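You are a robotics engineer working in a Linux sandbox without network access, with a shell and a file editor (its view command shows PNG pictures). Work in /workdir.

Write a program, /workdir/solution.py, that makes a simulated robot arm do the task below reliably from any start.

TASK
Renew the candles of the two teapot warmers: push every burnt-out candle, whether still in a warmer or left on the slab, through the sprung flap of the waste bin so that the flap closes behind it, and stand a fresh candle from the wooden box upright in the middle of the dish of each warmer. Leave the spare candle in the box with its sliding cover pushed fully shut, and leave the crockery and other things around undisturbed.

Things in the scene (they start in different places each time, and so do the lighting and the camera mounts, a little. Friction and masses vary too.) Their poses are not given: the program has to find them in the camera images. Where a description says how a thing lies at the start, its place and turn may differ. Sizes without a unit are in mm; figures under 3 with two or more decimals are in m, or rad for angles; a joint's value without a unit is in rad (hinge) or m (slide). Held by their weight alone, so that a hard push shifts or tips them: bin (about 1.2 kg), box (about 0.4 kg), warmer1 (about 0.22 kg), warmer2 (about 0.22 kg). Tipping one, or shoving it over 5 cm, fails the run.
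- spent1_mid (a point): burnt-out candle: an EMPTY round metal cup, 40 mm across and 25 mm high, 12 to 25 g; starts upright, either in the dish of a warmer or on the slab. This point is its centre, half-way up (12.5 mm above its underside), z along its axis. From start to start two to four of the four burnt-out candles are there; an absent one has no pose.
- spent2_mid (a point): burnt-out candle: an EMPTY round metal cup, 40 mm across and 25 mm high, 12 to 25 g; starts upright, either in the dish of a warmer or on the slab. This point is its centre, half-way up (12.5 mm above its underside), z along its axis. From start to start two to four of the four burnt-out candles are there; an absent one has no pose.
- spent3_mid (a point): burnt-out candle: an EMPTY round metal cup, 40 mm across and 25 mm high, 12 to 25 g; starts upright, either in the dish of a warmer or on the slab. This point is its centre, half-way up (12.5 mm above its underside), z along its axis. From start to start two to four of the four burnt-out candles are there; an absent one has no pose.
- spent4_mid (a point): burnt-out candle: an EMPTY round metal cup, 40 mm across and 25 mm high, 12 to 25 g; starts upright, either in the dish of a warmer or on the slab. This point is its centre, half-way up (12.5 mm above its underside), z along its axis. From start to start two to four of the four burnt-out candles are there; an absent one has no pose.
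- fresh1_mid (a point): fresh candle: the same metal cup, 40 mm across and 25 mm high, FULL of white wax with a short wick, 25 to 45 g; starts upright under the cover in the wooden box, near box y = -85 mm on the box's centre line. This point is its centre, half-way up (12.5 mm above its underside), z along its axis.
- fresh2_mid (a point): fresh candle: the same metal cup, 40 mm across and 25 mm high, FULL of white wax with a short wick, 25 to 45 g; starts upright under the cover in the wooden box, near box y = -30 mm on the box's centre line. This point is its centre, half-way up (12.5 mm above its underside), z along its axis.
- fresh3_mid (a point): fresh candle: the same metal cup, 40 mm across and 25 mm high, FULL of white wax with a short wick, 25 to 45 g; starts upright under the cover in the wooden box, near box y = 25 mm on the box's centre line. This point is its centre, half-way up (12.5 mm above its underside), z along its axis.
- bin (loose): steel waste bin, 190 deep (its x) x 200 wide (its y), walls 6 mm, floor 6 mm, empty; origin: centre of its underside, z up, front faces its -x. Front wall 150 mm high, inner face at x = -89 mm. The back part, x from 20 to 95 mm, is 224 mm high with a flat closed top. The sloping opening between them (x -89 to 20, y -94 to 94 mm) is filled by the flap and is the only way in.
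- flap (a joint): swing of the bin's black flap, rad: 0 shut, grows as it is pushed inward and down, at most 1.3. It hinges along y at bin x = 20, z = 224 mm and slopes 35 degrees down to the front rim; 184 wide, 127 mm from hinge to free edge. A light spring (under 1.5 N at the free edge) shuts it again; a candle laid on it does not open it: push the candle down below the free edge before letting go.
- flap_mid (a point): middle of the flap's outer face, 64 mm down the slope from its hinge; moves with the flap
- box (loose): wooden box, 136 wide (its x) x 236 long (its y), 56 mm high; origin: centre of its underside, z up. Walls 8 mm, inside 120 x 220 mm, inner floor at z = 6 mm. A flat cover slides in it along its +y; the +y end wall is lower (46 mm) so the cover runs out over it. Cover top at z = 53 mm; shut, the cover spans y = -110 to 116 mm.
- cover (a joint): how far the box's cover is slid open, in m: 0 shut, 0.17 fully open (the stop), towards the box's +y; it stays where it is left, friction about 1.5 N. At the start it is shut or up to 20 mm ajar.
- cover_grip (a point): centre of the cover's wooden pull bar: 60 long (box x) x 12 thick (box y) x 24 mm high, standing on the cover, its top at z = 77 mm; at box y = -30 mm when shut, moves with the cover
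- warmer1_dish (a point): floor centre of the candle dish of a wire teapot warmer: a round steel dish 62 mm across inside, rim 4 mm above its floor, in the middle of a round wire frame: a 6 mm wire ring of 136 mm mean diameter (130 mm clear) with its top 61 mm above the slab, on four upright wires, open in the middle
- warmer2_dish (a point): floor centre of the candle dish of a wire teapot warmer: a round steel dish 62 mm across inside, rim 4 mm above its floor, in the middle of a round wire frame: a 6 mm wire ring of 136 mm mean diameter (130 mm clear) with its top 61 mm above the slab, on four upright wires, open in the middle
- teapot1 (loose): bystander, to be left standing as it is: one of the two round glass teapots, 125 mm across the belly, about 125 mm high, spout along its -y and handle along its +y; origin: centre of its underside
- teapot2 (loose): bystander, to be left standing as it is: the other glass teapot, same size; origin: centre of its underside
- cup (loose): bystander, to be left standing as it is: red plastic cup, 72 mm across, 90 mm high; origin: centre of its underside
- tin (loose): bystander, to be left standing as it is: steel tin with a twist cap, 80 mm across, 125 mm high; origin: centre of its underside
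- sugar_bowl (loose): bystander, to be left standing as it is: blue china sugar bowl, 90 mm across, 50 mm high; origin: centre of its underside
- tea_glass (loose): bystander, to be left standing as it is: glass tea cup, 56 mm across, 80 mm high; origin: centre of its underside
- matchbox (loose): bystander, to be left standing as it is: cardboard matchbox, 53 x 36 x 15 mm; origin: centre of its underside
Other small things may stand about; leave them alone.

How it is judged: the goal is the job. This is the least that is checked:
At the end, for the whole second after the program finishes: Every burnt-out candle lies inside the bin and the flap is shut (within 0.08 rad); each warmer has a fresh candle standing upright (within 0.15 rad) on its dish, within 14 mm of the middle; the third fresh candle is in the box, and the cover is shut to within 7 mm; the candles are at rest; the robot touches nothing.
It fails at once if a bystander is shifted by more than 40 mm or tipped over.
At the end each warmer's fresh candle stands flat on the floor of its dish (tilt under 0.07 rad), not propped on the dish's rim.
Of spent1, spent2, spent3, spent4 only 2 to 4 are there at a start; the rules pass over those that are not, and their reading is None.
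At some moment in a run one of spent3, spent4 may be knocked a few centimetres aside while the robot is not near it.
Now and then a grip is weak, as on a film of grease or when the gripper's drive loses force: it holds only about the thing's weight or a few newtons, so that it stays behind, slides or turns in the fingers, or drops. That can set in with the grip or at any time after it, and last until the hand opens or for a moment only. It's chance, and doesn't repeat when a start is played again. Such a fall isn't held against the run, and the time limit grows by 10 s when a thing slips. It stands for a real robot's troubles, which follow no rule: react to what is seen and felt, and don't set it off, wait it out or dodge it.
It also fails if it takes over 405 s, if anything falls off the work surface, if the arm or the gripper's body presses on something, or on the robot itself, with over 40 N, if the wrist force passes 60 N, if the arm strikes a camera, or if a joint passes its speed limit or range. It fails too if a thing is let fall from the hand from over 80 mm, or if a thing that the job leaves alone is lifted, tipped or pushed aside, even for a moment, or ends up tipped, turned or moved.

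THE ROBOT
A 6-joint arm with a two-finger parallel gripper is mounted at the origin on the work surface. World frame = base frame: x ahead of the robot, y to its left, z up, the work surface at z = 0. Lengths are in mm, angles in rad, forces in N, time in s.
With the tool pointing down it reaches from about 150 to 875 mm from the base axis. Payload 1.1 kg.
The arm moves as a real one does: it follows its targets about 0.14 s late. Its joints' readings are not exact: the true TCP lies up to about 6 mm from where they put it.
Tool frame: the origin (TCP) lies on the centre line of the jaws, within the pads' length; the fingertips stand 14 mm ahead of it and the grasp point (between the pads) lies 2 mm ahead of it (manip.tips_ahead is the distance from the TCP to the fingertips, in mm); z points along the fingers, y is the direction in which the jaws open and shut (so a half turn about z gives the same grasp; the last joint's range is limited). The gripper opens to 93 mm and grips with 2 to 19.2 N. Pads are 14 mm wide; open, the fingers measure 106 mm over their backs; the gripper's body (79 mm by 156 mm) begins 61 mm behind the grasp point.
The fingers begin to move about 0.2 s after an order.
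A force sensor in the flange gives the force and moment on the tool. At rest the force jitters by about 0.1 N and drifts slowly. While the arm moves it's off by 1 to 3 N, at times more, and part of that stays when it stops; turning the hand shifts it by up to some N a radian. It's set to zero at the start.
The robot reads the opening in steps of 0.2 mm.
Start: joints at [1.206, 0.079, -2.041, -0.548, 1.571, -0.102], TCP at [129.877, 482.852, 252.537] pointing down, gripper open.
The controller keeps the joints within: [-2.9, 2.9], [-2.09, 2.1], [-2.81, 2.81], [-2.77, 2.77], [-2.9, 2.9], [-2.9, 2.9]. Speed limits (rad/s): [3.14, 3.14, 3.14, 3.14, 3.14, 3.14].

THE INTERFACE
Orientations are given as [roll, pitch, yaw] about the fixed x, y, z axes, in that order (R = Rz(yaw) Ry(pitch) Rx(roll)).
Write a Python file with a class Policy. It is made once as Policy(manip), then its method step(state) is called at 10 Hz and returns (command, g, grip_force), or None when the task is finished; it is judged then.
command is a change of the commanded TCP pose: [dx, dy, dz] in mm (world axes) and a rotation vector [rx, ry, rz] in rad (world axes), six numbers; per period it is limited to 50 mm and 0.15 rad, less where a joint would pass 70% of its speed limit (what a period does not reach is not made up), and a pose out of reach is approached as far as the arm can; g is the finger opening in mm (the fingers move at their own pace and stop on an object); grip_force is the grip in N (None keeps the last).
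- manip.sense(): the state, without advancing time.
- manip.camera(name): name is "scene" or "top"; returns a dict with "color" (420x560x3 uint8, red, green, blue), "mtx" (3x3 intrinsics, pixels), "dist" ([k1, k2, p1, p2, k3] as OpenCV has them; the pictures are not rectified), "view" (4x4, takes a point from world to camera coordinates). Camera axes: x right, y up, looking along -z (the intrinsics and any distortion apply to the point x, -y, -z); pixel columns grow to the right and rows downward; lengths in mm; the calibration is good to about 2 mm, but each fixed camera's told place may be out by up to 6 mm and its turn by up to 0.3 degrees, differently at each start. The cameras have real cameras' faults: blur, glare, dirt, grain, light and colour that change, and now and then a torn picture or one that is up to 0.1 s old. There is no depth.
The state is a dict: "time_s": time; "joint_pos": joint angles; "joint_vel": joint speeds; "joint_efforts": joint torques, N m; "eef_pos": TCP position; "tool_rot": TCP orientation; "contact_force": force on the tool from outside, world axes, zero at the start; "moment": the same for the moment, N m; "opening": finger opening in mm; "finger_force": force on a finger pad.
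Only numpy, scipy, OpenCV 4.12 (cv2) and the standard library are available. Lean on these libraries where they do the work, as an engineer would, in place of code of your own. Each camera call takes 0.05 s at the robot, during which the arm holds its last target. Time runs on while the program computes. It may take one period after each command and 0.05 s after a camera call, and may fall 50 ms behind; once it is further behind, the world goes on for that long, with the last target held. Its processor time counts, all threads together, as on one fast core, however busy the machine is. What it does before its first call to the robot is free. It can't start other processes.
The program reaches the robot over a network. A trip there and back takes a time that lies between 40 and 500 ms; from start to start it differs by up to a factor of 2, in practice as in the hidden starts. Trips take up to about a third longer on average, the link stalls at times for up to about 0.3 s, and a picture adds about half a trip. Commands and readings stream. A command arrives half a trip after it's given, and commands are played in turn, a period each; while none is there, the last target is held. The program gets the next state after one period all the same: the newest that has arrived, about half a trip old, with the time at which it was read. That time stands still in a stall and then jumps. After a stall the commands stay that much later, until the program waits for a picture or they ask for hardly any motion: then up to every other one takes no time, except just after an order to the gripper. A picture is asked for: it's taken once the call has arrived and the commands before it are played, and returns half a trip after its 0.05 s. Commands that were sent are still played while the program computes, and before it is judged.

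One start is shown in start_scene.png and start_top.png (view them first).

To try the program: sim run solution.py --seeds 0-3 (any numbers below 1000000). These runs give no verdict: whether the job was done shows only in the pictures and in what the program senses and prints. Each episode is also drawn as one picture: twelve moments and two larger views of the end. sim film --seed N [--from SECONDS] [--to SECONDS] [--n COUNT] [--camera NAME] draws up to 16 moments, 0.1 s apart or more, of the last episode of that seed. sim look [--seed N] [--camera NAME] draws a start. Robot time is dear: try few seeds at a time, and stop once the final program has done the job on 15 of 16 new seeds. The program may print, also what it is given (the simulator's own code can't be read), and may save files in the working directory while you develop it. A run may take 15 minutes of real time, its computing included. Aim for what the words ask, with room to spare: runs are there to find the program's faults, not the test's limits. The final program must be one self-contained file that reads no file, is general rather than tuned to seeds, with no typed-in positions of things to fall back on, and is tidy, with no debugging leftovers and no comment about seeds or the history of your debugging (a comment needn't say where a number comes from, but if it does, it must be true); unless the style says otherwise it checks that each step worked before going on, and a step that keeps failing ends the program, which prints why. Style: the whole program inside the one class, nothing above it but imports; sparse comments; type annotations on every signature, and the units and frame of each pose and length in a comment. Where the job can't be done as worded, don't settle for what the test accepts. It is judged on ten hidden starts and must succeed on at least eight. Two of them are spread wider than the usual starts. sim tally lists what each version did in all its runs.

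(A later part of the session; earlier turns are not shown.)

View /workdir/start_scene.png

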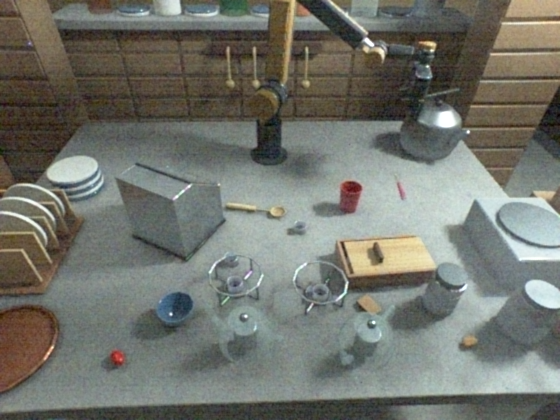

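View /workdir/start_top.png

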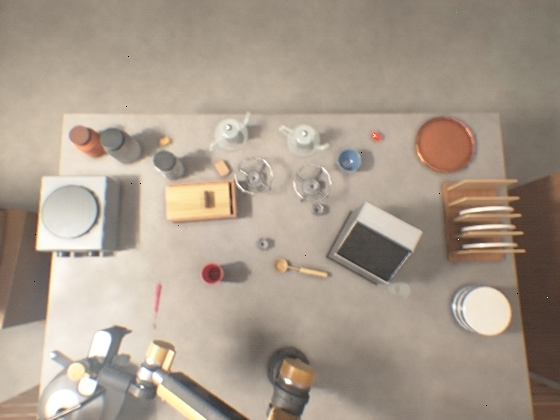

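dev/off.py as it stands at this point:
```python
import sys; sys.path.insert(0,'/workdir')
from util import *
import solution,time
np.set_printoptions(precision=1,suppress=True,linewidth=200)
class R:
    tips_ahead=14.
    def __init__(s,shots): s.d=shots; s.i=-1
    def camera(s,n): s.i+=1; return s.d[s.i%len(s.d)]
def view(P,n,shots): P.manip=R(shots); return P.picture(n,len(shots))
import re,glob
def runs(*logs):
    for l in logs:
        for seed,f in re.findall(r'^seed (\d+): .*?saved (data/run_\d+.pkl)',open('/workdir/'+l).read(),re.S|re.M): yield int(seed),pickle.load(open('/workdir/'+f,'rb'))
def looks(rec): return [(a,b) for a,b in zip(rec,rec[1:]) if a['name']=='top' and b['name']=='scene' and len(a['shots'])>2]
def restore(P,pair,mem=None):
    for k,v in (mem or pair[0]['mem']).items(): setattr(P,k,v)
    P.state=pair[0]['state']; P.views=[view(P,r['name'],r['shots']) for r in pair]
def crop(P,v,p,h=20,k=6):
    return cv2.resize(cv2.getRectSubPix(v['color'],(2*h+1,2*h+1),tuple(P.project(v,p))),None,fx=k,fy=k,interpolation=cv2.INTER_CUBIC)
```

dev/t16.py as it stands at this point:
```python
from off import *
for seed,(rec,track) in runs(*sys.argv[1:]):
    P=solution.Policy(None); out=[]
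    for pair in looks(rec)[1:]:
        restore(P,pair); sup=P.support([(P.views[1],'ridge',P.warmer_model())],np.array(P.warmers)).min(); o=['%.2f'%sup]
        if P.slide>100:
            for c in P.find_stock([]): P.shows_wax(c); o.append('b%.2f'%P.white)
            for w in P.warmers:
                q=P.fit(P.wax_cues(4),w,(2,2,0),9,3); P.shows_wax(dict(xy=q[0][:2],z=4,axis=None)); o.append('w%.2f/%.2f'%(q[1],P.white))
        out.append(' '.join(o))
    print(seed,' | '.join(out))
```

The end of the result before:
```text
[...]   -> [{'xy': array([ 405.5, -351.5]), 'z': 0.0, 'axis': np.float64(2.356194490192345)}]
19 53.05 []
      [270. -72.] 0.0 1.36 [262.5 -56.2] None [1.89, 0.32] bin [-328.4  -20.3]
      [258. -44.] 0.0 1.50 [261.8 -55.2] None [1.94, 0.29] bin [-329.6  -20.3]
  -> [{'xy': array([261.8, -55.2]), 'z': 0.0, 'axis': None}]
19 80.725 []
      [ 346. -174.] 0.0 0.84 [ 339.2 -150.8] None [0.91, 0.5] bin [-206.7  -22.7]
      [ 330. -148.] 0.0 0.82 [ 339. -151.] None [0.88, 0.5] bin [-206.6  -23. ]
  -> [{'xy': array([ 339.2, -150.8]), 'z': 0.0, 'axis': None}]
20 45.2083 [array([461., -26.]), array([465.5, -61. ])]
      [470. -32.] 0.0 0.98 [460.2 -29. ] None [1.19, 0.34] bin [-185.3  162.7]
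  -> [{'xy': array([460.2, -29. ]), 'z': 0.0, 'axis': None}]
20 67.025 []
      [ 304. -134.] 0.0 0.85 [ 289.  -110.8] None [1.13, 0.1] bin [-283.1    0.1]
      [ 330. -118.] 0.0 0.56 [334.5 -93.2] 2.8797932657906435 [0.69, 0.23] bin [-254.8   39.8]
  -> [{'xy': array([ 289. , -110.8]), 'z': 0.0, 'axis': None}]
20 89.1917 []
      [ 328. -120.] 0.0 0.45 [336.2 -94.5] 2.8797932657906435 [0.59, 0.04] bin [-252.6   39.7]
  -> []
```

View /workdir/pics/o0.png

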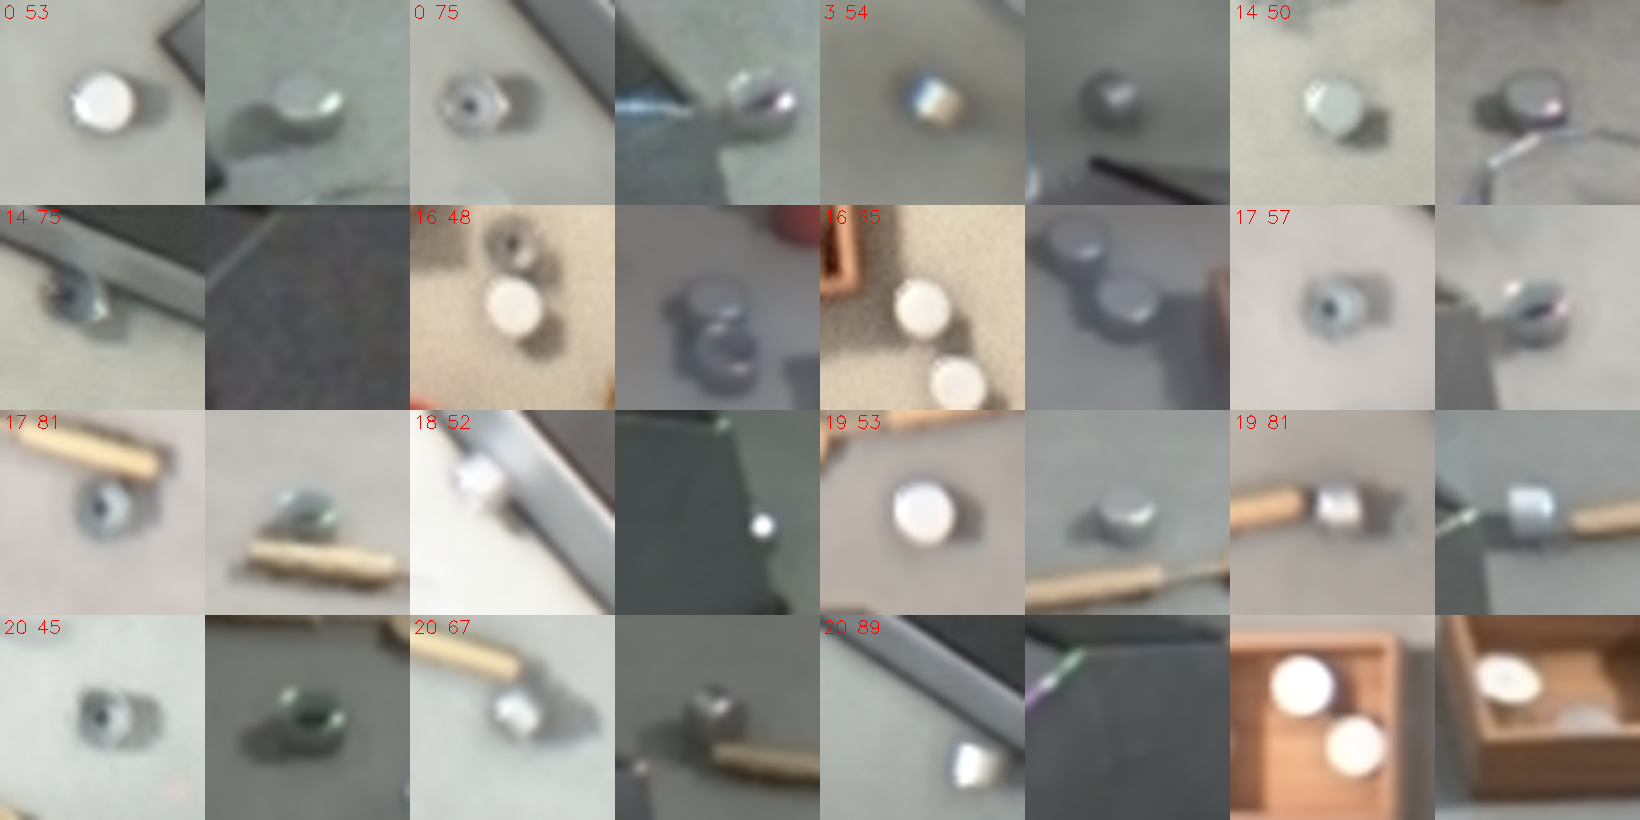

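```bash
cd /workdir/dev; cat > t16.py <<'E'
from off import *
def ratios(P,xy,z):
    out=[]
    for radii,pc in(((30,38,46),65),((42,50,58),70),((45,55,85,95),70)):
        sc=P.views[1]; face,around=(np.vstack([P.circle(r,z+23) for r in rr])+[*xy,0] for rr in((6,10,14),radii))
        i,o=(P.sample(sc,sc['grey'],p[None])+10 for p in(face,around)); out.append(np.percentile(i,40)/np.percentile(o,pc))
    return np.round(out,2).tolist()
for seed,(rec,track) in runs(*sys.argv[1:]):
    P=solution.Policy(None); L=looks(rec); restore(P,L[-1])
    if P.fresh_in(P.warmers[0]): print(seed,[ratios(P,P.fit(P.wax_cues(4),w,(2,2,0),9,3)[0][:2],4) for w in P.warmers])
    for s,t,xy in((0,53,(521.5,-200.5)),(0,153,(599,78)),(14,50,(474,33.5)),(16,48,(422,102)),(16,65,(480,126.5)),(19,53,(262,-55)),(19,162,(520,292.7)),(19,162,(477.4,253))):
        for pair in L:
            if s==seed and abs(pair[0]['t']-t)<1.2: restore(P,pair); print('    ',s,t,ratios(P,xy,0))
E
python3 t16.py r1.log r2.log r3.log r4.log
cat > t17.py <<'E'
from off import *
R=[]
def feats(P):
    top=P.views[0]
    grey=P.plan(top,cv2.GaussianBlur(top["grey"],(0,0),0.7),7)
    ring=np.sort([P.shifted(grey,p) for p in P.circle(11,0,12)[1:]],0); wick=ring[:4].mean(0)-grey
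    spot=[(top,"edge",P.trace([P.circle(6,7,12)],3))]
    free=P.ahead&P.vacant()&P.bare(15,80)&(P.litter>14)
    for xy,depth in P.peaks(np.where(free,wick,0),14,36):
        pose,ro=P.fit(spot,[*xy,0],(1,1,0),2,2)
        sh=[P.fit([(v,"edge",P.outline(v,xy,0))],pose,(1.5,1.5,0),3,1)[1] for v in P.views]
        g=[np.median(P.sample(top,top['grey'],(P.circle(r,7)+[*pose[:2],0])[None])) for r in(.1,8,13,30)]
        if depth>7 and ro+sum(sh)>1.25: yield xy,depth,ro,sh,(g[1]-g[0])/max(g[3]-g[0],1),(g[2]-g[0])/max(g[3]-g[0],1)
for seed,(rec,track) in runs(*sys.argv[1:]):
    L=looks(rec); P=solution.Policy(None); restore(P,L[0],L[1][0]['mem']); P.survey()
    for pair in L[1:]:
        if pair[0]['mem']['slide']>60: break
        P.views=[view(P,r['name'],r['shots']) for r in pair]
        for f in feats(P): R.append((f[2]+sum(f[3]),f"{seed} {pair[0]['t']:.0f} {f[0]} d{f[1]:.0f} ro {f[2]:.2f} top {f[3][0]:.2f} sc {f[3][1]:.2f} core {f[4]:.2f} {f[5]:.2f}"))
for r in sorted(R)[::-1]:
    if r[0]<2.5: print('%.2f'%r[0],r[1])
print(len(R))
E
python3 t17.py r2.log r3.log r4.log
```

```text
4 [[1.590000033378601, 1.4600000381469727, 1.4700000286102295], [1.6699999570846558, 1.5399999618530273, 1.5]]
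1 [[1.5399999618530273, 1.5199999809265137, 1.4900000095367432], [1.5800000429153442, 1.5099999904632568, 1.5099999904632568]]
2 [[1.5299999713897705, 1.4500000476837158, 1.4199999570846558], [1.6200000047683716, 1.5099999904632568, 1.399999976158142]]
9 [[1.659999966621399, 1.559999942779541, 1.5199999809265137], [1.6699999570846558, 1.5499999523162842, 1.5399999618530273]]
11 [[1.7000000476837158, 1.6100000143051147, 1.6299999952316284], [1.6799999475479126, 1.6399999856948853, 1.6100000143051147]]
0 [[1.6799999475479126, 1.6200000047683716, 1.5199999809265137], [1.3300000429153442, 1.3300000429153442, 1.3300000429153442]]
     0 53 [1.0700000524520874, 1.0399999618530273, 1.0399999618530273]
     0 153 [1.4199999570846558, 1.3799999952316284, 1.0]
     14 50 [0.9800000190734863, 0.9599999785423279, 0.949999988079071]
     16 48 [1.0, 0.9900000095367432, 0.9800000190734863]
     16 65 [1.0800000429153442, 1.0199999809265137, 1.0199999809265137]
17 [[1.440000057220459, 1.3200000524520874, 1.2799999713897705], [1.4500000476837158, 1.4199999570846558, 1.409999966621399]]
19 [[1.6299999952316284, 1.5399999618530273, 1.5499999523162842], [1.4199999570846558, 1.3200000524520874, 1.2999999523162842]]
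     19 53 [1.0399999618530273, 1.0299999713897705, 1.0199999809265137]
     19 162 [1.1100000143051147, 1.059999942779541, 1.0199999809265137]
     19 162 [1.75, 1.690000057220459, 1.690000057220459]
20 [[1.649999976158142, 1.5700000524520874, 1.5499999523162842], [1.7000000476837158, 1.6100000143051147, 1.5399999618530273]]
2.42 0 75 [ 424. -264.] d43 ro 1.39 top 0.60 sc 0.44 core 0.78 0.90
2.22 3 32 [486.  74.] d26 ro 0.88 top 0.75 sc 0.59 core 0.53 0.52
2.16 11 28 [424. -74.] d38 ro 1.32 top 0.68 sc 0.16 core 0.58 0.77
1.94 2 50 [422. 116.] d24 ro 1.15 top 0.36 sc 0.43 core 0.78 0.84
1.88 20 45 [468. -62.] d10 ro 0.80 top 0.91 sc 0.17 core 0.10 0.51
1.88 2 28 [422. 116.] d21 ro 1.07 top 0.37 sc 0.43 core 0.81 0.85
1.71 16 140 [398.  86.] d11 ro 0.65 top 0.97 sc 0.09 core 0.08 0.52
1.70 14 75 [ 396. -344.] d23 ro 0.97 top 0.65 sc 0.08 core 0.33 0.52
1.69 16 102 [396.  84.] d14 ro 0.78 top 0.84 sc 0.06 core 0.16 0.59
1.68 3 54 [ 276. -142.] d19 ro 1.34 top 0.37 sc -0.03 core 0.36 0.81
1.67 3 115 [ 276. -142.] d19 ro 1.35 top 0.35 sc -0.03 core 0.35 0.81
1.65 16 127 [394.  86.] d12 ro 0.76 top 0.84 sc 0.06 core 0.22 0.62
1.65 16 48 [396.  86.] d12 ro 0.77 top 0.88 sc 0.01 core 0.23 0.62
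1.62 16 65 [396.  86.] d12 ro 0.72 top 0.85 sc 0.05 core 0.21 0.68
1.61 20 67 [ 282. -104.] d15 ro 0.55 top 0.75 sc 0.32 core 0.58 0.88
1.61 3 68 [ 276. -142.] d20 ro 1.30 top 0.33 sc -0.01 core 0.35 0.79
1.61 3 32 [ 276. -142.] d19 ro 1.30 top 0.33 sc -0.02 core 0.36 0.82
1.61 3 84 [ 276. -142.] d19 ro 1.29 top 0.35 sc -0.03 core 0.34 0.81
1.59 16 152 [394.  90.] d13 ro 0.69 top 0.84 sc 0.06 core 0.24 0.65
1.59 3 99 [ 276. -142.] d19 ro 1.31 top 0.30 sc -0.02 core 0.37 0.81
1.58 11 102 [ 328. -112.] d37 ro 1.43 top 0.16 sc -0.01 core 0.49 0.89
1.56 16 90 [396.  88.] d12 ro 0.65 top 0.85 sc 0.06 core 0.26 0.66
1.56 2 50 [ 612. -244.] d8 ro 0.57 top 0.49 sc 0.50 core 2.31 3.36
1.53 9 52 [ 750. -360.] d9 ro 0.69 top 0.65 sc 0.19 core 0.22 0.32
1.52 20 136 [ 376. -302.] d16 ro 0.93 top 0.69 sc -0.09 core 0.29 0.49
1.52 20 89 [ 376. -302.] d13 ro 0.88 top 0.73 sc -0.08 core 0.28 0.44
1.49 16 115 [398.  86.] d13 ro 0.59 top 0.85 sc 0.05 core 0.18 0.60
1.48 11 80 [ 328. -112.] d37 ro 1.36 top 0.14 sc -0.02 core 0.48 0.90
1.48 11 38 [ 328. -112.] d32 ro 1.33 top 0.16 sc -0.02 core 0.54 0.92
1.47 18 31 [ 302. -170.] d23 ro 1.04 top 0.23 sc 0.19 core 0.46 0.79
1.46 20 113 [ 376. -302.] d13 ro 0.92 top 0.66 sc -0.12 core 0.28 0.46
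1.46 20 153 [ 376. -302.] d13 ro 0.89 top 0.66 sc -0.09 core 0.31 0.48
1.46 11 118 [ 328. -112.] d33 ro 1.34 top 0.11 sc 0.00 core 0.53 0.90
1.44 18 52 [ 302. -170.] d22 ro 1.03 top 0.22 sc 0.19 core 0.45 0.78
1.44 0 31 [ 506. -200.] d7 ro 0.47 top 0.75 sc 0.21 core 0.13 0.34
1.42 9 74 [784.  -4.] d7 ro 0.52 top 0.50 sc 0.40 core 0.32 0.36
1.41 11 28 [ 328. -112.] d32 ro 1.33 top 0.10 sc -0.01 core 0.53 0.89
1.40 11 59 [ 328. -112.] d31 ro 1.28 top 0.13 sc -0.02 core 0.53 0.91
1.34 9 135 [ 754. -352.] d13 ro 0.75 top 0.41 sc 0.18 core 0.33 0.50
1.33 9 30 [ 752. -352.] d12 ro 0.82 top 0.34 sc 0.17 core 0.10 0.44
1.31 9 30 [450. -96.] d11 ro 0.74 top 0.55 sc 0.03 core 0.21 0.36
1.31 14 50 [458.   6.] d10 ro 0.68 top 0.53 sc 0.10 core 0.16 0.61
1.31 14 34 [ 292. -130.] d23 ro 1.02 top 0.22 sc 0.06 core 0.48 0.83
1.30 16 65 [460. 106.] d11 ro 0.50 top 0.66 sc 0.14 core 0.06 0.24
1.28 16 127 [ 616. -108.] d13 ro 0.77 top 0.27 sc 0.23 core 0.35 0.64
1.27 9 119 [ 482. -366.] d15 ro 0.86 top 0.25 sc 0.17 core 0.22 0.35
1.27 17 57 [ 412. -246.] d9 ro 0.71 top 0.59 sc -0.04 core 0.23 0.61
1.27 9 74 [642. 230.] d16 ro 0.62 top 0.49 sc 0.16 core 0.46 0.68
1.26 16 115 [ 618. -108.] d13 ro 0.79 top 0.25 sc 0.23 core 0.32 0.61
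1.26 16 140 [ 618. -108.] d14 ro 0.83 top 0.18 sc 0.25 core 0.41 0.66
1.25 9 30 [434. 298.] d11 ro 0.80 top 0.35 sc 0.09 core 0.22 0.32
1.25 14 50 [808. 146.] d28 ro 0.66 top 0.51 sc 0.08 core 0.70 0.90
72
```

```bash
cd /workdir/dev; cat > t16.py <<'E'
from off import *
ims=[]
def feat(P,xy,z):
    sc=P.views[1]; gain=np.median(sc['color'][150:380,130:430],(0,1))
    face=np.vstack([P.circle(r,z+23) for r in(9,12,14)])+[*xy,0]; mid=np.vstack([P.circle(r,z+26,8) for r in(.1,2.5,5)])+[*xy,0]
    rgb=np.median(P.sample(sc,sc['color'],face[None])[0],0)
    h=sc['ridge']; lam=(h[...,0]+h[...,2])/2-np.sqrt(((h[...,0]-h[...,2])/2)**2+h[...,1]**2)
    g=cv2.GaussianBlur(sc['grey'],(0,0),.5); ms=np.array([P.project(sc,p) for p in mid]).astype(np.float32)
    at=lambda uv:cv2.remap(g,uv[None].astype(np.float32),None,cv2.INTER_CUBIC)[0]
    w=(np.minimum(at(ms+[2.5,0]),at(ms-[2.5,0]))-at(ms)).max()
    ims.append(crop(P,sc,np.r_[xy,z+23],12,6))
    return f'{np.round(rgb/gain*100).astype(int)} w{w:.0f}'
for seed,(rec,track) in runs(*sys.argv[1:]):
    P=solution.Policy(None); L=looks(rec); o=[]
    for pair in L[1:]:
        restore(P,pair)
        if P.find_cover(P.box,185)[0]>100:
            P.slide=125; o+=['box '+feat(P,c['xy'],6) for c in P.find_stock([])]; break
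    restore(P,L[-1])
    if P.fresh_in(P.warmers[0]): print(seed,o,[feat(P,P.fit(P.wax_cues(4),w,(2,2,0),9,3)[0][:2],4) for w in P.warmers])
    for s,t,xy in((0,53,(521.5,-200.5)),(0,153,(599,78)),(14,50,(474,33.5)),(16,48,(422,102)),(16,65,(480,126.5)),(19,53,(262,-55)),(19,162,(520,292.7))):
        for pair in L:
            if s==seed and abs(pair[0]['t']-t)<1.2: restore(P,pair); print('    ',s,t,feat(P,xy,0))
save('o0',grid(ims,12))
E
python3 t16.py r1.log r2.log r3.log r4.log
```

View /workdir/pics/o0.png

```text
4 ['box [155 159 153] w15', 'box [159 156 151] w12'] ['[145 149 148] w22', '[145 148 146] w20']
1 ['box [161 155 157] w11', 'box [162 155 156] w-2'] ['[155 150 153] w11', '[163 161 162] w11']
2 ['box [165 163 158] w17', 'box [164 161 152] w17'] ['[147 148 145] w14', '[155 155 152] w14']
9 ['box [166 165 168] w7', 'box [165 161 161] w5'] ['[163 165 169] w12', '[159 160 164] w6']
11 ['box [190 181 178] w13', 'box [180 172 172] w8'] ['[169 167 171] w18', '[175 174 177] w26']
0 ['box [160 153 156] w14', 'box [158 151 152] w3'] ['[145 144 150] w-1', '[156 153 157] w4']
     0 53 [105 105 108] w-1
     0 153 [103 104 110] w5
     14 50 [101 104 107] w1
     16 48 [ 96  98 104] w-0
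     16 65 [104 109 117] w0
17 ['box [141 142 143] w10', 'box [141 141 141] w11'] ['[137 139 142] w8', '[134 136 140] w15']
19 ['box [168 162 162] w6', 'box [167 159 158] w4'] ['[154 154 156] w18', '[140 141 146] w4']
     19 53 [106 107 109] w0
     19 162 [127 106  97] w1
20 ['box [175 173 173] w21', 'box [178 172 172] w22'] ['[166 165 169] w23', '[161 164 169] w17']
```

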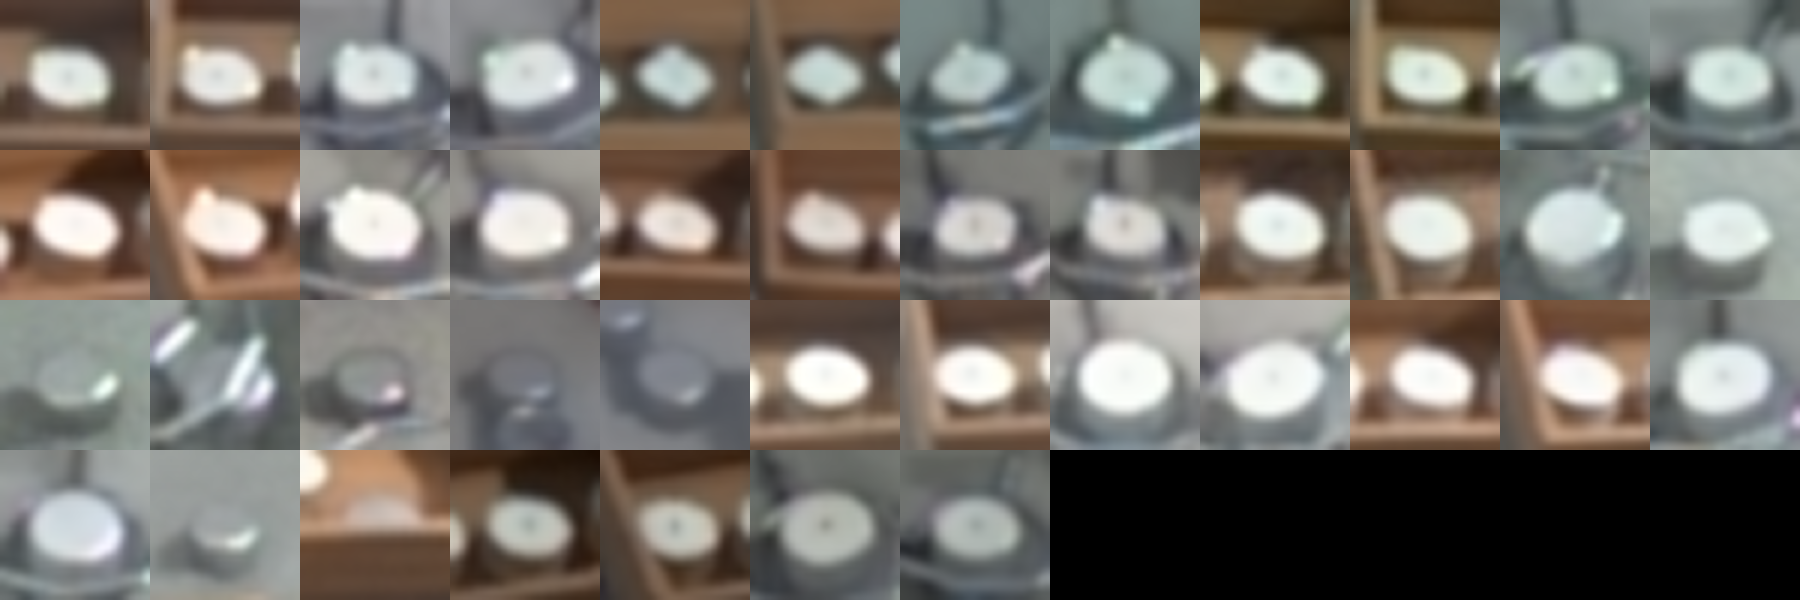

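```bash
cd /workdir && cat -n solution.py | sed -n 1,450p
```

```bash
cd /workdir && cat -n solution.py | sed -n '451,$p'
```

```bash
cd /workdir/dev && cat dbg.py drop.py off.py t15.py t16.py t17.py t9.py end.py; sim tally
```

```text
     1	from collections import Counter
     2	from itertools import product
     3	from operator import itemgetter
     4	from typing import Any, Generator, Optional
     5	
     6	import cv2
     7	import numpy as np
     8	from scipy import ndimage, spatial
     9	from scipy.spatial.transform import Rotation
    10	
    11	
    12	class Policy:
    13	    """Bins the burnt-out candles and stands a fresh one in each warmer.
    14	
    15	    Lengths are in mm, angles in rad, forces in N, speeds in mm/s. Positions are in the world frame
    16	    (x, y of the robot's base, z above the slab) unless a comment names another frame.
    17	    A pose is world [x, y, yaw]. A model is rows of [point, unit tangent] in its thing's own frame.
    18	    """
    19	
    20	    CELL = 2.0  # pitch of the plan-view grid
    21	    RING_Z, DISH_Z, BOX_FLOOR_Z, COVER_Z = 58.0, 4.0, 6.0, 53.0
    22	    BODY_TOP = 142.0  # top of the gripper's body above the TCP
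    23	    BLOOM = 1.7  # how far blur spreads a bright face over a dark one
    24	    SAG = 0.007  # droop of the TCP per mm of reach
    25	    PARK = (215.0, 60.0, 270.0)  # TCP position that leaves both cameras a clear view
    26	    CRUISE_Z = 270.0  # TCP height at which a held candle clears the bin
    27	    GRIP_HEIGHT = 25.0  # TCP above the underside of a held candle
    28	    GRIP_FORCE, PRESS_FORCE = 15.0, 17.0
    29	    TRIES = 5
    30	
    31	    def __init__(self, manip: Any) -> None:
    32	        self.manip = manip
    33	        self.script = self.run()
    34	        self.state: dict = {}
    35	        self.pos, self.rot = np.zeros(3), Rotation.identity()  # commanded TCP, as the robot reads it
    36	        self.yaw, self.tilt = 0.0, 0.0  # tool heading, and lean about the jaws' axis
    37	        self.jaws = 93.0
    38	        self.droop = 0.0  # robot's z reading less the true height, at zero reach
    39	        self.warp = {"top": np.zeros((3, 2)), "scene": np.zeros((3, 2))}  # affine xy correction of each camera
    40	        self.grid = np.stack(np.meshgrid(np.arange(930, 30, -self.CELL), np.arange(680, -680, -self.CELL),
    41	                                         indexing="ij"), -1)
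    42	        self.ahead = (self.grid[..., 0] > self.PARK[0] + 30) & (np.abs(self.grid[..., 1]) < 570)  # the working area
    43	        self.first: list = []  # [top, scene] views before anything was moved
    44	        self.views: list = []  # the latest [top, scene] views
    45	        self.bin, self.box, self.warmers = np.zeros(3), np.zeros(3), []  # poses
    46	        self.slide = 0.0  # how far the cover is open, along box y
    47	        self.end_wall = np.zeros(0)  # brightness profile across the box's -y wall
    48	        self.bystanders: list = []  # (xy, radius, height)
    49	        self.suspects: list = []  # the same, for where glass may be
    50	        self.litter = np.zeros(self.grid.shape[:2])  # distance to the nearest small coloured thing
    51	        self.missed: Optional[float] = None  # yaw of the last grasp, if it closed on nothing
    52	        self.attempts: Counter = Counter()
    53	
    54	    def step(self, state: dict) -> Optional[tuple]:
    55	        if not self.state:
    56	            self.pos, self.rot = np.array(state["eef_pos"]), Rotation.from_euler("xyz", state["tool_rot"])
    57	            self.yaw = state["tool_rot"][2]
    58	        self.state = state
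    59	        try:
    60	            return next(self.script), self.jaws, self.GRIP_FORCE
    61	        except StopIteration:
    62	            return None
    63	        except RuntimeError as error:
    64	            print(f"Stopped: {error}")
    65	            return None
    66	
    67	    # The job
    68	
    69	    def run(self) -> Generator:
    70	        yield from self.look(6)
    71	        self.first = self.views
    72	        self.survey()
    73	        yield from self.calibrate()
    74	        self.survey()
    75	        yield from self.clear_spent()
    76	        yield from self.fit_fresh()
    77	        yield from self.shut_cover()
    78	        print("Done: burnt-out candles binned, both warmers renewed, cover shut.")
    79	
    80	    def attempt(self, what: str) -> None:
    81	        self.attempts[what] += 1
    82	        if self.attempts[what] > self.TRIES:
    83	            raise RuntimeError(f"could not {what} in {self.TRIES} tries")
    84	
    85	    def clear_spent(self) -> Generator:
    86	        binned, before, left = 0, self.views, []
    87	        while True:
    88	            yield from self.look()
    89	            self.track_warmers()
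    90	            if self.flap_disturbed():
    91	                self.attempt("clear the flap")
    92	                self.jaws = 0.0
    93	                yield from self.push_through_flap()
    94	                continue
    95	            candles = self.find_spent(left)
    96	            unmoved = [c for c in candles if self.among(c, left)]
    97	            strays = self.find_stray(before, unmoved) if len(unmoved) < len(left) else []
    98	            if strays:
    99	                candles = ([c for c in candles if self.among(c, strays)] or strays) + unmoved
   100	            else:
   101	                before = self.views
   102	            if not candles:
   103	                return
   104	            self.attempt(f"bin burnt-out candle {binned + 1}")
   105	            left = candles
   106	            if (yield from self.pick(candles[0], candles[1:])) and (yield from self.push_through_flap()):
   107	                binned, left = binned + 1, candles[1:]
   108	
   109	    def fit_fresh(self) -> Generator:
   110	        before, expected, toppled = self.views, 0, []
   111	        while True:
   112	            seats = [self.fresh_in(warmer) for warmer in self.warmers]
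   113	            todo = [(w, c) for w, c in zip(self.warmers, seats) if c is None or np.linalg.norm(c["xy"] - w[:2]) > 7]
   114	            if not todo:
   115	                return
   116	            (warmer, misplaced), stock = todo[0], self.find_stock(toppled)
   117	            seen = stock + [c for c in seats if c]
   118	            strays = self.find_stray(before, seen + toppled) if len(seen) < expected else []
   119	            if not strays:
   120	                before, expected = self.views, len(seen)
   121	            if strays and not self.shows_wax(strays[0]):
   122	                # It cannot be stood up again, so it goes back in the box as the spare.
   123	                self.attempt("return a toppled candle to the box")
   124	                candle = strays[0]
   125	                slot = candle["xy"] if candle["z"] == self.BOX_FLOOR_Z else self.free_slot(stock)
   126	                if candle["z"] == self.BOX_FLOOR_Z or ((yield from self.pick(candle, seen))
   127	                                                       and (yield from self.put(slot, self.BOX_FLOOR_Z, stock))):
   128	                    toppled, expected = toppled + [dict(candle, xy=slot, z=self.BOX_FLOOR_Z)], expected - 1
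   129	            elif strays or misplaced or stock:
   130	                self.attempt(f"renew warmer {3 - len(todo)}")
   131	                candle = strays[0] if strays else misplaced or stock[0]
   132	                if (yield from self.pick(candle, [c for c in seen + toppled if c is not candle])):
   133	                    yield from self.put(warmer[:2], self.DISH_Z, [])
   134	            elif self.slide < 160:
   135	                self.attempt("open the cover")
   136	                yield from self.slide_cover((132 if self.slide < 115 else 167) - self.slide)
   137	            else:
   138	                raise RuntimeError("no upright fresh candle is left")
   139	            yield from self.look()
   140	            self.track_box()
   141	            self.track_warmers()
   142	
   143	    def shut_cover(self) -> Generator:
   144	        while self.slide > 3:
   145	            self.attempt("shut the cover")
   146	            yield from self.slide_cover(-self.slide - 4)
   147	            yield from self.look()
   148	            self.track_box()
   149	
   150	    # Skills
   151	
   152	    def look(self, count: int = 4) -> Generator:
   153	        yield from self.travel(self.PARK, 0.0)
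   154	        yield from self.settle()
   155	        self.views = [self.picture("top", count), self.picture("scene", count - 1)]
   156	
   157	    def calibrate(self) -> Generator:
   158	        """Feels the height of the cover, then ties both cameras to the arm by sighting the hand."""
   159	        self.jaws = 0.0
   160	        spot = self.place(self.box, [(0, 70, self.COVER_Z + self.manip.tips_ahead)])[0]
   161	        self.droop = -self.SAG * np.hypot(*spot[:2]) + 2
   162	        yield from self.travel(spot + [0, 0, 40], 0.0)
   163	        yield from self.move(spot + [0, 0, 7], speed=80)
   164	        if not (yield from self.creep(15, 2.5)):
   165	            raise RuntimeError("did not feel the cover of the box")
   166	        self.droop = self.state["eef_pos"][2] - spot[2] - self.SAG * np.hypot(*spot[:2])
   167	        yield from self.move(spot + [0, 0, 45], speed=100)
   168	        self.jaws = 93.0
   169	        posts = [spot[:2], np.mean(self.warmers, 0)[:2], self.place(self.bin, [(-220, 130, 0)])[0, :2]]
   170	        sightings = {"top": [], "scene": []}
   171	        for xy in posts:
   172	            while self.gap(xy, self.bin, 95, 100) < 115:
   173	                xy = xy + 0.05 * (xy - self.bin[:2])
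   174	            yield from self.travel((*xy, 125 if self.clearance(self.hand((*xy, 125), 0, 0, 93)) > 25 else 170), 0.0)
   175	            yield from self.wait_jaws()
   176	            yield from self.settle()
   177	            for name, found in sightings.items():
   178	                shift = self.sight_hand(self.picture(name, 2))
   179	                if shift is not None:
   180	                    found.append(np.r_[self.basis(xy), shift])
   181	        for name, found in sightings.items():
   182	            if not found:
   183	                raise RuntimeError(f"the {name} camera did not see the hand")
   184	            rows = np.r_[found, [[0, 0.4, 0, 0, 0], [0, 0, 0.4, 0, 0]]]
   185	            self.warp[name] = np.linalg.lstsq(rows[:, :3], rows[:, 3:], rcond=None)[0]
   186	
   187	    def pick(self, candle: dict, others: list) -> Generator:
   188	        """Returns whether the candle came up with the hand."""
   189	        at = np.r_[candle["xy"], candle["z"] + self.GRIP_HEIGHT]
   190	        offset = min((at - [*warmer[:2], at[2]] for warmer in self.warmers), key=np.linalg.norm)
   191	        radius = np.linalg.norm(offset) if candle["z"] <= self.DISH_Z else np.inf  # from the nearest warmer
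   192	        if 43 < radius < 78:
   193	            yield from self.push_from_under_ring(at - offset, offset / radius, radius)
   194	            return False
   195	        yaw, tilt, self.jaws = self.plan_grasp(at, others, candle["axis"])
   196	        rim = self.manip.tips_ahead + (0 if candle["axis"] is None else 15)  # TCP lift that puts the tips at its top
   197	        yield from self.travel(at + [0, 0, 110], yaw, tilt)
   198	        yield from self.move(at + [0, 0, rim + 3], speed=110)
   199	        if (yield from self.creep(8, 4)) or (yield from self.creep(rim - 5, 9, settle=False)):
   200	            yield from self.move(at + [0, 0, 110], speed=120)
   201	            return False
   202	        self.jaws = 0.0
   203	        yield from self.wait_jaws()
   204	        self.missed = None if self.holding() else yaw
   205	        if 78 <= radius < 98:
   206	            at = at + offset * (98 / radius - 1)
   207	            yield from self.move(at + [0, 0, 5], speed=30)
   208	        yield from self.move(at + [0, 0, 92], speed=110)
   209	        return self.holding()
   210	
   211	    def push_from_under_ring(self, centre: np.ndarray, outward: np.ndarray, radius: float) -> Generator:
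   212	        """A candle under a warmer's ring would lift the warmer, so it is first pushed out with the shut fingers."""
   213	        start = centre + outward * (radius - 33) + [0, 0, 3]
   214	        yaw, _, _ = self.plan_grasp(centre + outward * 30, [], None, (0.0,))
   215	        self.jaws = 0.0
   216	        yield from self.travel(start + [0, 0, 100], yaw)
   217	        yield from self.wait_jaws()
   218	        yield from self.move(start + [0, 0, 30], speed=100)
   219	        if not (yield from self.creep(30, 5)):
   220	            yield from self.move(centre + outward * 58 + [0, 0, 3], speed=20)
   221	        yield from self.move(start + [0, 0, 10], speed=60)
   222	        yield from self.move(start + [0, 0, 100], speed=100)
   223	
   224	    def push_through_flap(self) -> Generator:
   225	        """Returns whether a candle was let go inside the bin."""
   226	        above, inside = self.place(self.bin, [(-42, 0, self.CRUISE_Z), (-42, 0, 92)])  # TCP in the bin's frame
   227	        loaded = self.holding()
   228	        yield from self.travel(above, self.bin[2], careful=loaded)
   229	        if loaded and not self.holding():
   230	            return False
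   231	        yield from self.settle()
   232	        rest = self.state["contact_force"]
   233	        for command in self.move(inside, speed=55):
   234	            yield command
   235	            if np.linalg.norm(self.state["contact_force"] - rest) > 15:
   236	                yield from self.move(above, speed=120)
   237	                raise RuntimeError("the hand was blocked on its way into the bin")
   238	        yield from self.settle()
   239	        loaded = self.holding()
   240	        if loaded:
   241	            self.jaws = 62.0
   242	            yield from self.wait_jaws()
   243	        yield from self.move(above, speed=130)
   244	        return loaded
   245	
   246	    def put(self, xy: np.ndarray, floor: float, others: list) -> Generator:
   247	        """Returns whether the candle was still held when it was set down."""
   248	        at = np.r_[xy, floor + self.GRIP_HEIGHT]
   249	        yaw, _, _ = self.plan_grasp(at, others, None, (self.tilt,))
   250	        yield from self.travel(at + [0, 0, 80], yaw, self.tilt, careful=True)
   251	        if not self.holding():
   252	            return False
   253	        yield from self.move(at + [0, 0, 8], speed=70)
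   254	        if (yield from self.creep(11, 5)):
   255	            yield from self.move(self.tcp() + [0, 0, 0.5])
   256	        held, self.jaws = self.holding(), 54.0
   257	        yield from self.wait_jaws()
   258	        yield from self.move(at + [0, 0, 80], speed=90)
   259	        return held
   260	
   261	    def slide_cover(self, distance: float) -> Generator:
   262	        """Moves the cover along box y. Pressing on it keeps the light box from sliding along with it."""
   263	        start, ahead = self.place(self.box, [(0, self.slide + y, self.COVER_Z + self.manip.tips_ahead) for y in (-68, -67)])
   264	        self.jaws = 0.0
   265	        yield from self.travel(start + [0, 0, 50], self.box[2])
   266	        yield from self.wait_jaws()
   267	        yield from self.move(start + [0, 0, 3], speed=80)
   268	        rest = yield from self.settle()
   269	        if not (yield from self.creep(8, 2.5, settle=False)):
   270	            raise RuntimeError("did not feel the cover of the box")
   271	        done, slope = 0.0, self.robot(ahead) - self.robot(start)
   272	        for tick in range(300):
   273	            press = self.state["contact_force"][2] - rest[2]
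   274	            stride = min(abs(distance) - done, 3.0, 0.5 + 0.15 * (abs(distance) - done)) if tick > 7 else 0.0
   275	            done += stride
   276	            lift = np.clip(0.008 * (press - self.PRESS_FORCE), -0.15, 0.3)
   277	            yield self.command(self.pos + np.sign(distance) * stride * slope + [0, 0, lift], self.rot)
   278	            if done >= abs(distance):
   279	                break
   280	        yield from [np.zeros(6)] * 3
   281	        yield from self.move(self.world(self.pos) + [0, 0, 55], speed=80)
   282	
   283	    def plan_grasp(self, at: np.ndarray, others: list, axis: Optional[float], tilts: tuple = (0.0, -0.2, 0.2, -0.45, 0.45)) -> tuple:
   284	        """Yaw, tilt and opening with the most room round the hand. axis is the heading of a candle on its side."""
   285	        bearing, options = np.arctan2(at[1], at[0]), []
   286	        for yaw, tilt, jaws in product(bearing + np.arange(-24, 25) * 0.1, tilts, (66.0, 54.0)):
   287	            points = self.hand(at, yaw, tilt, jaws)
   288	            room, doubt = self.clearance(points, others), self.distance(points, self.suspects)
   289	            askew = 0.0 if axis is None else abs(np.sin(yaw - axis))
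   290	            merit = 2 * min(room, 6) + min(room, 18) / 2 + np.clip(doubt, -15, 20) / 4 + jaws / 4
   291	            repeat = 0.0 if self.missed is None else abs(np.cos(yaw - self.missed))
   292	            cost = 25 * abs(tilt) + 12 * askew + 4 * repeat + 0.4 * abs(yaw - self.yaw)
   293	            options.append((merit - cost, room, yaw, tilt, jaws))
   294	        _, room, *grasp = max(options)
   295	        if room < 0:
   296	            raise RuntimeError(f"no room for the hand at {np.round(at[:2])}")
   297	        return tuple(grasp)
   298	
   299	    def free_slot(self, stock: list) -> np.ndarray:
   300	        """World xy of the roomiest place on the uncovered centre line of the box."""
   301	        spots = self.place(self.box, [(0, y, 0) for y in range(-80, int(self.slide) - 140, 5)])[:, :2]
   302	        room = np.min([np.linalg.norm(spots - c["xy"], axis=1) for c in stock] + [np.full(len(spots), 60)], 0)
   303	        return spots[room.argmax()]
   304	
   305	    def hand(self, at: Any, yaw: float, tilt: float, jaws: float) -> np.ndarray:
   306	        """World points on the fingers, the space they close through, the body and the wrist camera."""
   307	        fingers = [(x, side * (jaws / 2 + y), z) for x in (-7, 7) for side in (-1, 1)
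   308	                   for y, z in ((0, 14), (7, 14), (9, -20), (13, -58))]  # tool frame
   309	        between = [(x, y * jaws, z) for x in (-7, 7) for y in np.linspace(-0.4, 0.4, 9) for z in (14, -25)]
   310	        rim = [(x, y) for x in (-23, 23) for y in range(-70, 71, 20)] + [(x, y) for x in (-10, 10) for y in (-78, 78)]
   311	        body = [(x, y, z) for x, y in rim for z in (-59, -self.BODY_TOP)]
   312	        camera = [(-57, y, z) for y in (-22, 0, 22) for z in (-72, -115)]
   313	        return self.attitude(yaw, tilt).apply(fingers + between + body + camera) + at
   314	
   315	    def clearance(self, points: np.ndarray, candles: Any = ()) -> float:
   316	        """Least distance from the points to anything that stands on the slab."""
   317	        xy, z = points[:, :2], points[:, 2]
   318	        cover, bar = (np.r_[self.place(self.box, [(0, y + self.slide, 0)])[0, :2], self.box[2]] for y in (3, -30))
   319	        rows, cols = np.clip(self.cell(xy), 0, np.array(self.litter.shape) - 1).T
   320	        things = [(self.gap(xy, self.bin, 97, 102), np.interp(self.local(self.bin, xy)[:, 0], (-105, 5), (150, 224))),
   321	                  (np.abs(self.gap(xy, self.box, 64, 114)) - 4, 56), (self.gap(xy, cover, 60, 113), self.COVER_Z),
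   322	                  (self.gap(xy, bar, 30, 6), 77), (self.litter[rows, cols] + 2, 20)]
   323	        things += [(np.abs(np.linalg.norm(xy - w[:2], axis=1) - 68) - 3, 61) for w in self.warmers]
   324	        rounds = self.distance(points, self.bystanders + [(c["xy"], 21, c["z"] + 40) for c in candles])
   325	        return min(rounds, *(np.maximum(beside, 2 * (z - height)).min() for beside, height in things))
   326	
   327	    @staticmethod
   328	    def distance(points: np.ndarray, cylinders: list) -> float:
   329	        """Least distance to upright (xy, radius, height) cylinders. Height is known better, so it counts double."""
   330	        return min((np.maximum(np.linalg.norm(points[:, :2] - xy, axis=1) - radius, 2 * (points[:, 2] - height)).min()
   331	                    for xy, radius, height in cylinders), default=np.inf)
   332	
   333	    # Motion
   334	
   335	    @staticmethod
   336	    def attitude(yaw: float, tilt: float) -> Rotation:
   337	        return Rotation.from_euler("xyz", [np.pi, tilt, yaw])
   338	
   339	    def robot(self, point: Any) -> np.ndarray:
   340	        """The robot's reading for a world point."""
   341	        return np.add(point, [0, 0, self.droop + self.SAG * np.hypot(point[0], point[1])])
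   342	
   343	    def world(self, reading: np.ndarray) -> np.ndarray:
   344	        return 2 * reading - self.robot(reading)
   345	
   346	    def tcp(self) -> np.ndarray:
   347	        return self.world(self.state["eef_pos"])
   348	
   349	    def holding(self) -> bool:
   350	        return self.jaws == 0 and self.state["opening"] > 18
   351	
   352	    def command(self, pos: np.ndarray, rot: Rotation) -> np.ndarray:
   353	        change = np.r_[pos - self.pos, (rot * self.rot.inv()).as_rotvec()]
   354	        self.pos, self.rot = pos, rot
   355	        return change
   356	
   357	    def move(self, goal: Any, yaw: Optional[float] = None, tilt: Optional[float] = None, speed: float = 250.0) -> Generator:
   358	        """Straight, smoothly started and stopped move of the TCP at the given mean speed."""
   359	        start = np.r_[self.pos, self.yaw, self.tilt]
   360	        change = np.r_[self.robot(goal), self.yaw if yaw is None else yaw, self.tilt if tilt is None else tilt] - start
   361	        swing = np.arctan2(goal[1], goal[0]) - np.arctan2(start[1], start[0])
   362	        turn = max(abs(swing), abs(swing - change[3]), np.linalg.norm(change[3:]))
   363	        ticks = int(np.ceil(10 * max(np.linalg.norm(change[:3]) / speed, turn / 0.9, 0.3)))
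   364	        for part in np.arange(1, ticks + 1) / ticks:
   365	            *pos, self.yaw, self.tilt = start + change * part * part * (3 - 2 * part)
   366	            yield self.command(np.array(pos), self.attitude(self.yaw, self.tilt))
   367	
   368	    def travel(self, goal: Any, yaw: float, tilt: float = 0.0, careful: bool = False) -> Generator:
   369	        """Goes up, across and down, no higher than the way needs. If careful, stops when the candle is lost."""
   370	        here, bearing = self.world(self.pos), np.arctan2(goal[1], goal[0])
   371	        yaw = bearing + (yaw - bearing + np.pi) % (2 * np.pi) - np.pi
   372	        way = np.linspace([*here[:2], self.yaw], [*goal[:2], yaw], 30)
   373	        for level in np.arange(min(here[2], goal[2]), self.CRUISE_Z + 20, 20):
   374	            swept = np.vstack([self.hand((x, y, level - 11), turn, 0, 66) for x, y, turn in way])
   375	            if self.clearance(swept) > 20:
   376	                break
   377	        legs = [((*here[:2], level), None, None)] if level > here[2] + 1 else []
   378	        legs += [((*goal[:2], max(level, goal[2])), yaw, tilt)]
   379	        legs += [(goal, None, None)] if level > goal[2] + 1 else []
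   380	        for leg in legs:
   381	            yield from self.move(*leg, speed=170 if careful else 250)
   382	            if careful and not self.holding():
   383	                return
   384	
   385	    def settle(self) -> Generator:
   386	        """Waits for the arm to stop, takes its reading as the commanded pose and returns the force at rest."""
   387	        since = self.state["time_s"]
   388	        for _ in range(30):
   389	            yield np.zeros(6)
   390	            arrived = np.linalg.norm(self.state["eef_pos"] - self.pos) < 2.5 and self.state["time_s"] > since + 0.5
   391	            if arrived and np.abs(self.state["joint_vel"]).max() < 0.012:
   392	                break
   393	        self.pos, self.rot = np.array(self.state["eef_pos"]), Rotation.from_euler("xyz", self.state["tool_rot"])
   394	        return self.state["contact_force"]
   395	
   396	    def creep(self, depth: float, speed: float, settle: bool = True) -> Generator:
   397	        """Goes down slowly, as the arm is stiff and its readings come late. Returns whether it met something."""
   398	        end = self.pos - [0, 0, depth]
   399	        if settle:
   400	            yield from self.settle()
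   401	        rest = self.state["contact_force"][2]
   402	        while self.pos[2] > end[2] + 1e-6:
   403	            yield self.command(np.r_[end[:2], max(end[2], self.pos[2] - speed / 10)], self.rot)
   404	            if self.state["contact_force"][2] - rest > 3.5:
   405	                return True
   406	        return False
   407	
   408	    def wait_jaws(self) -> Generator:
   409	        for _ in range(40):
   410	            gripping = self.jaws == 0 and self.state["finger_force"] > 0.6 * self.GRIP_FORCE
   411	            if gripping or abs(self.state["opening"] - self.jaws) < 2:
   412	                return
   413	            yield np.zeros(6)
   414	
   415	    # Geometry
   416	
   417	    @staticmethod
   418	    def raised(xy: np.ndarray, z: float) -> np.ndarray:
   419	        return np.concatenate([xy, np.full(xy.shape[:-1] + (1,), z)], -1)
   420	
   421	    @staticmethod
   422	    def place(poses: Any, points: Any) -> np.ndarray:
   423	        """From a thing's frame to the world, for one pose or a row of poses."""
   424	        poses, (x, y, z) = np.asarray(poses, float)[..., None, :], np.asarray(points, float).T
   425	        c, s = np.cos(poses[..., 2]), np.sin(poses[..., 2])
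   426	        return np.stack([poses[..., 0] + c * x - s * y, poses[..., 1] + s * x + c * y, z + 0 * c], -1)
   427	
   428	    @staticmethod
   429	    def local(pose: np.ndarray, xy: np.ndarray) -> np.ndarray:
   430	        c, s = np.cos(pose[2]), np.sin(pose[2])
   431	        return (xy - pose[:2]) @ np.array([[c, -s], [s, c]])
   432	
   433	    def gap(self, xy: np.ndarray, pose: np.ndarray, half_x: float, half_y: float) -> np.ndarray:
   434	        """Signed distance to a rectangle."""
   435	        beyond = np.abs(self.local(pose, xy)) - [half_x, half_y]
   436	        return np.linalg.norm(np.maximum(beyond, 0), axis=-1) + np.minimum(beyond.max(-1), 0)
   437	
   438	    def cell(self, xy: np.ndarray) -> np.ndarray:
   439	        return np.round((self.grid[0, 0] - xy) / self.CELL).astype(int)
   440	
   441	    def around(self, xy: np.ndarray) -> np.ndarray:
   442	        return np.linalg.norm(self.grid - xy[:2], axis=-1)
   443	
   444	    def circle(self, radius: float, z: float, sides: int = 24) -> np.ndarray:
   445	        turn = np.linspace(0, 2 * np.pi, sides + 1)
   446	        return self.raised(radius * np.c_[np.cos(turn), np.sin(turn)], z)
   447	
   448	    @staticmethod
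   449	    def trace(lines: list, pitch: float) -> np.ndarray:
   450	        """Model made of polylines."""
```

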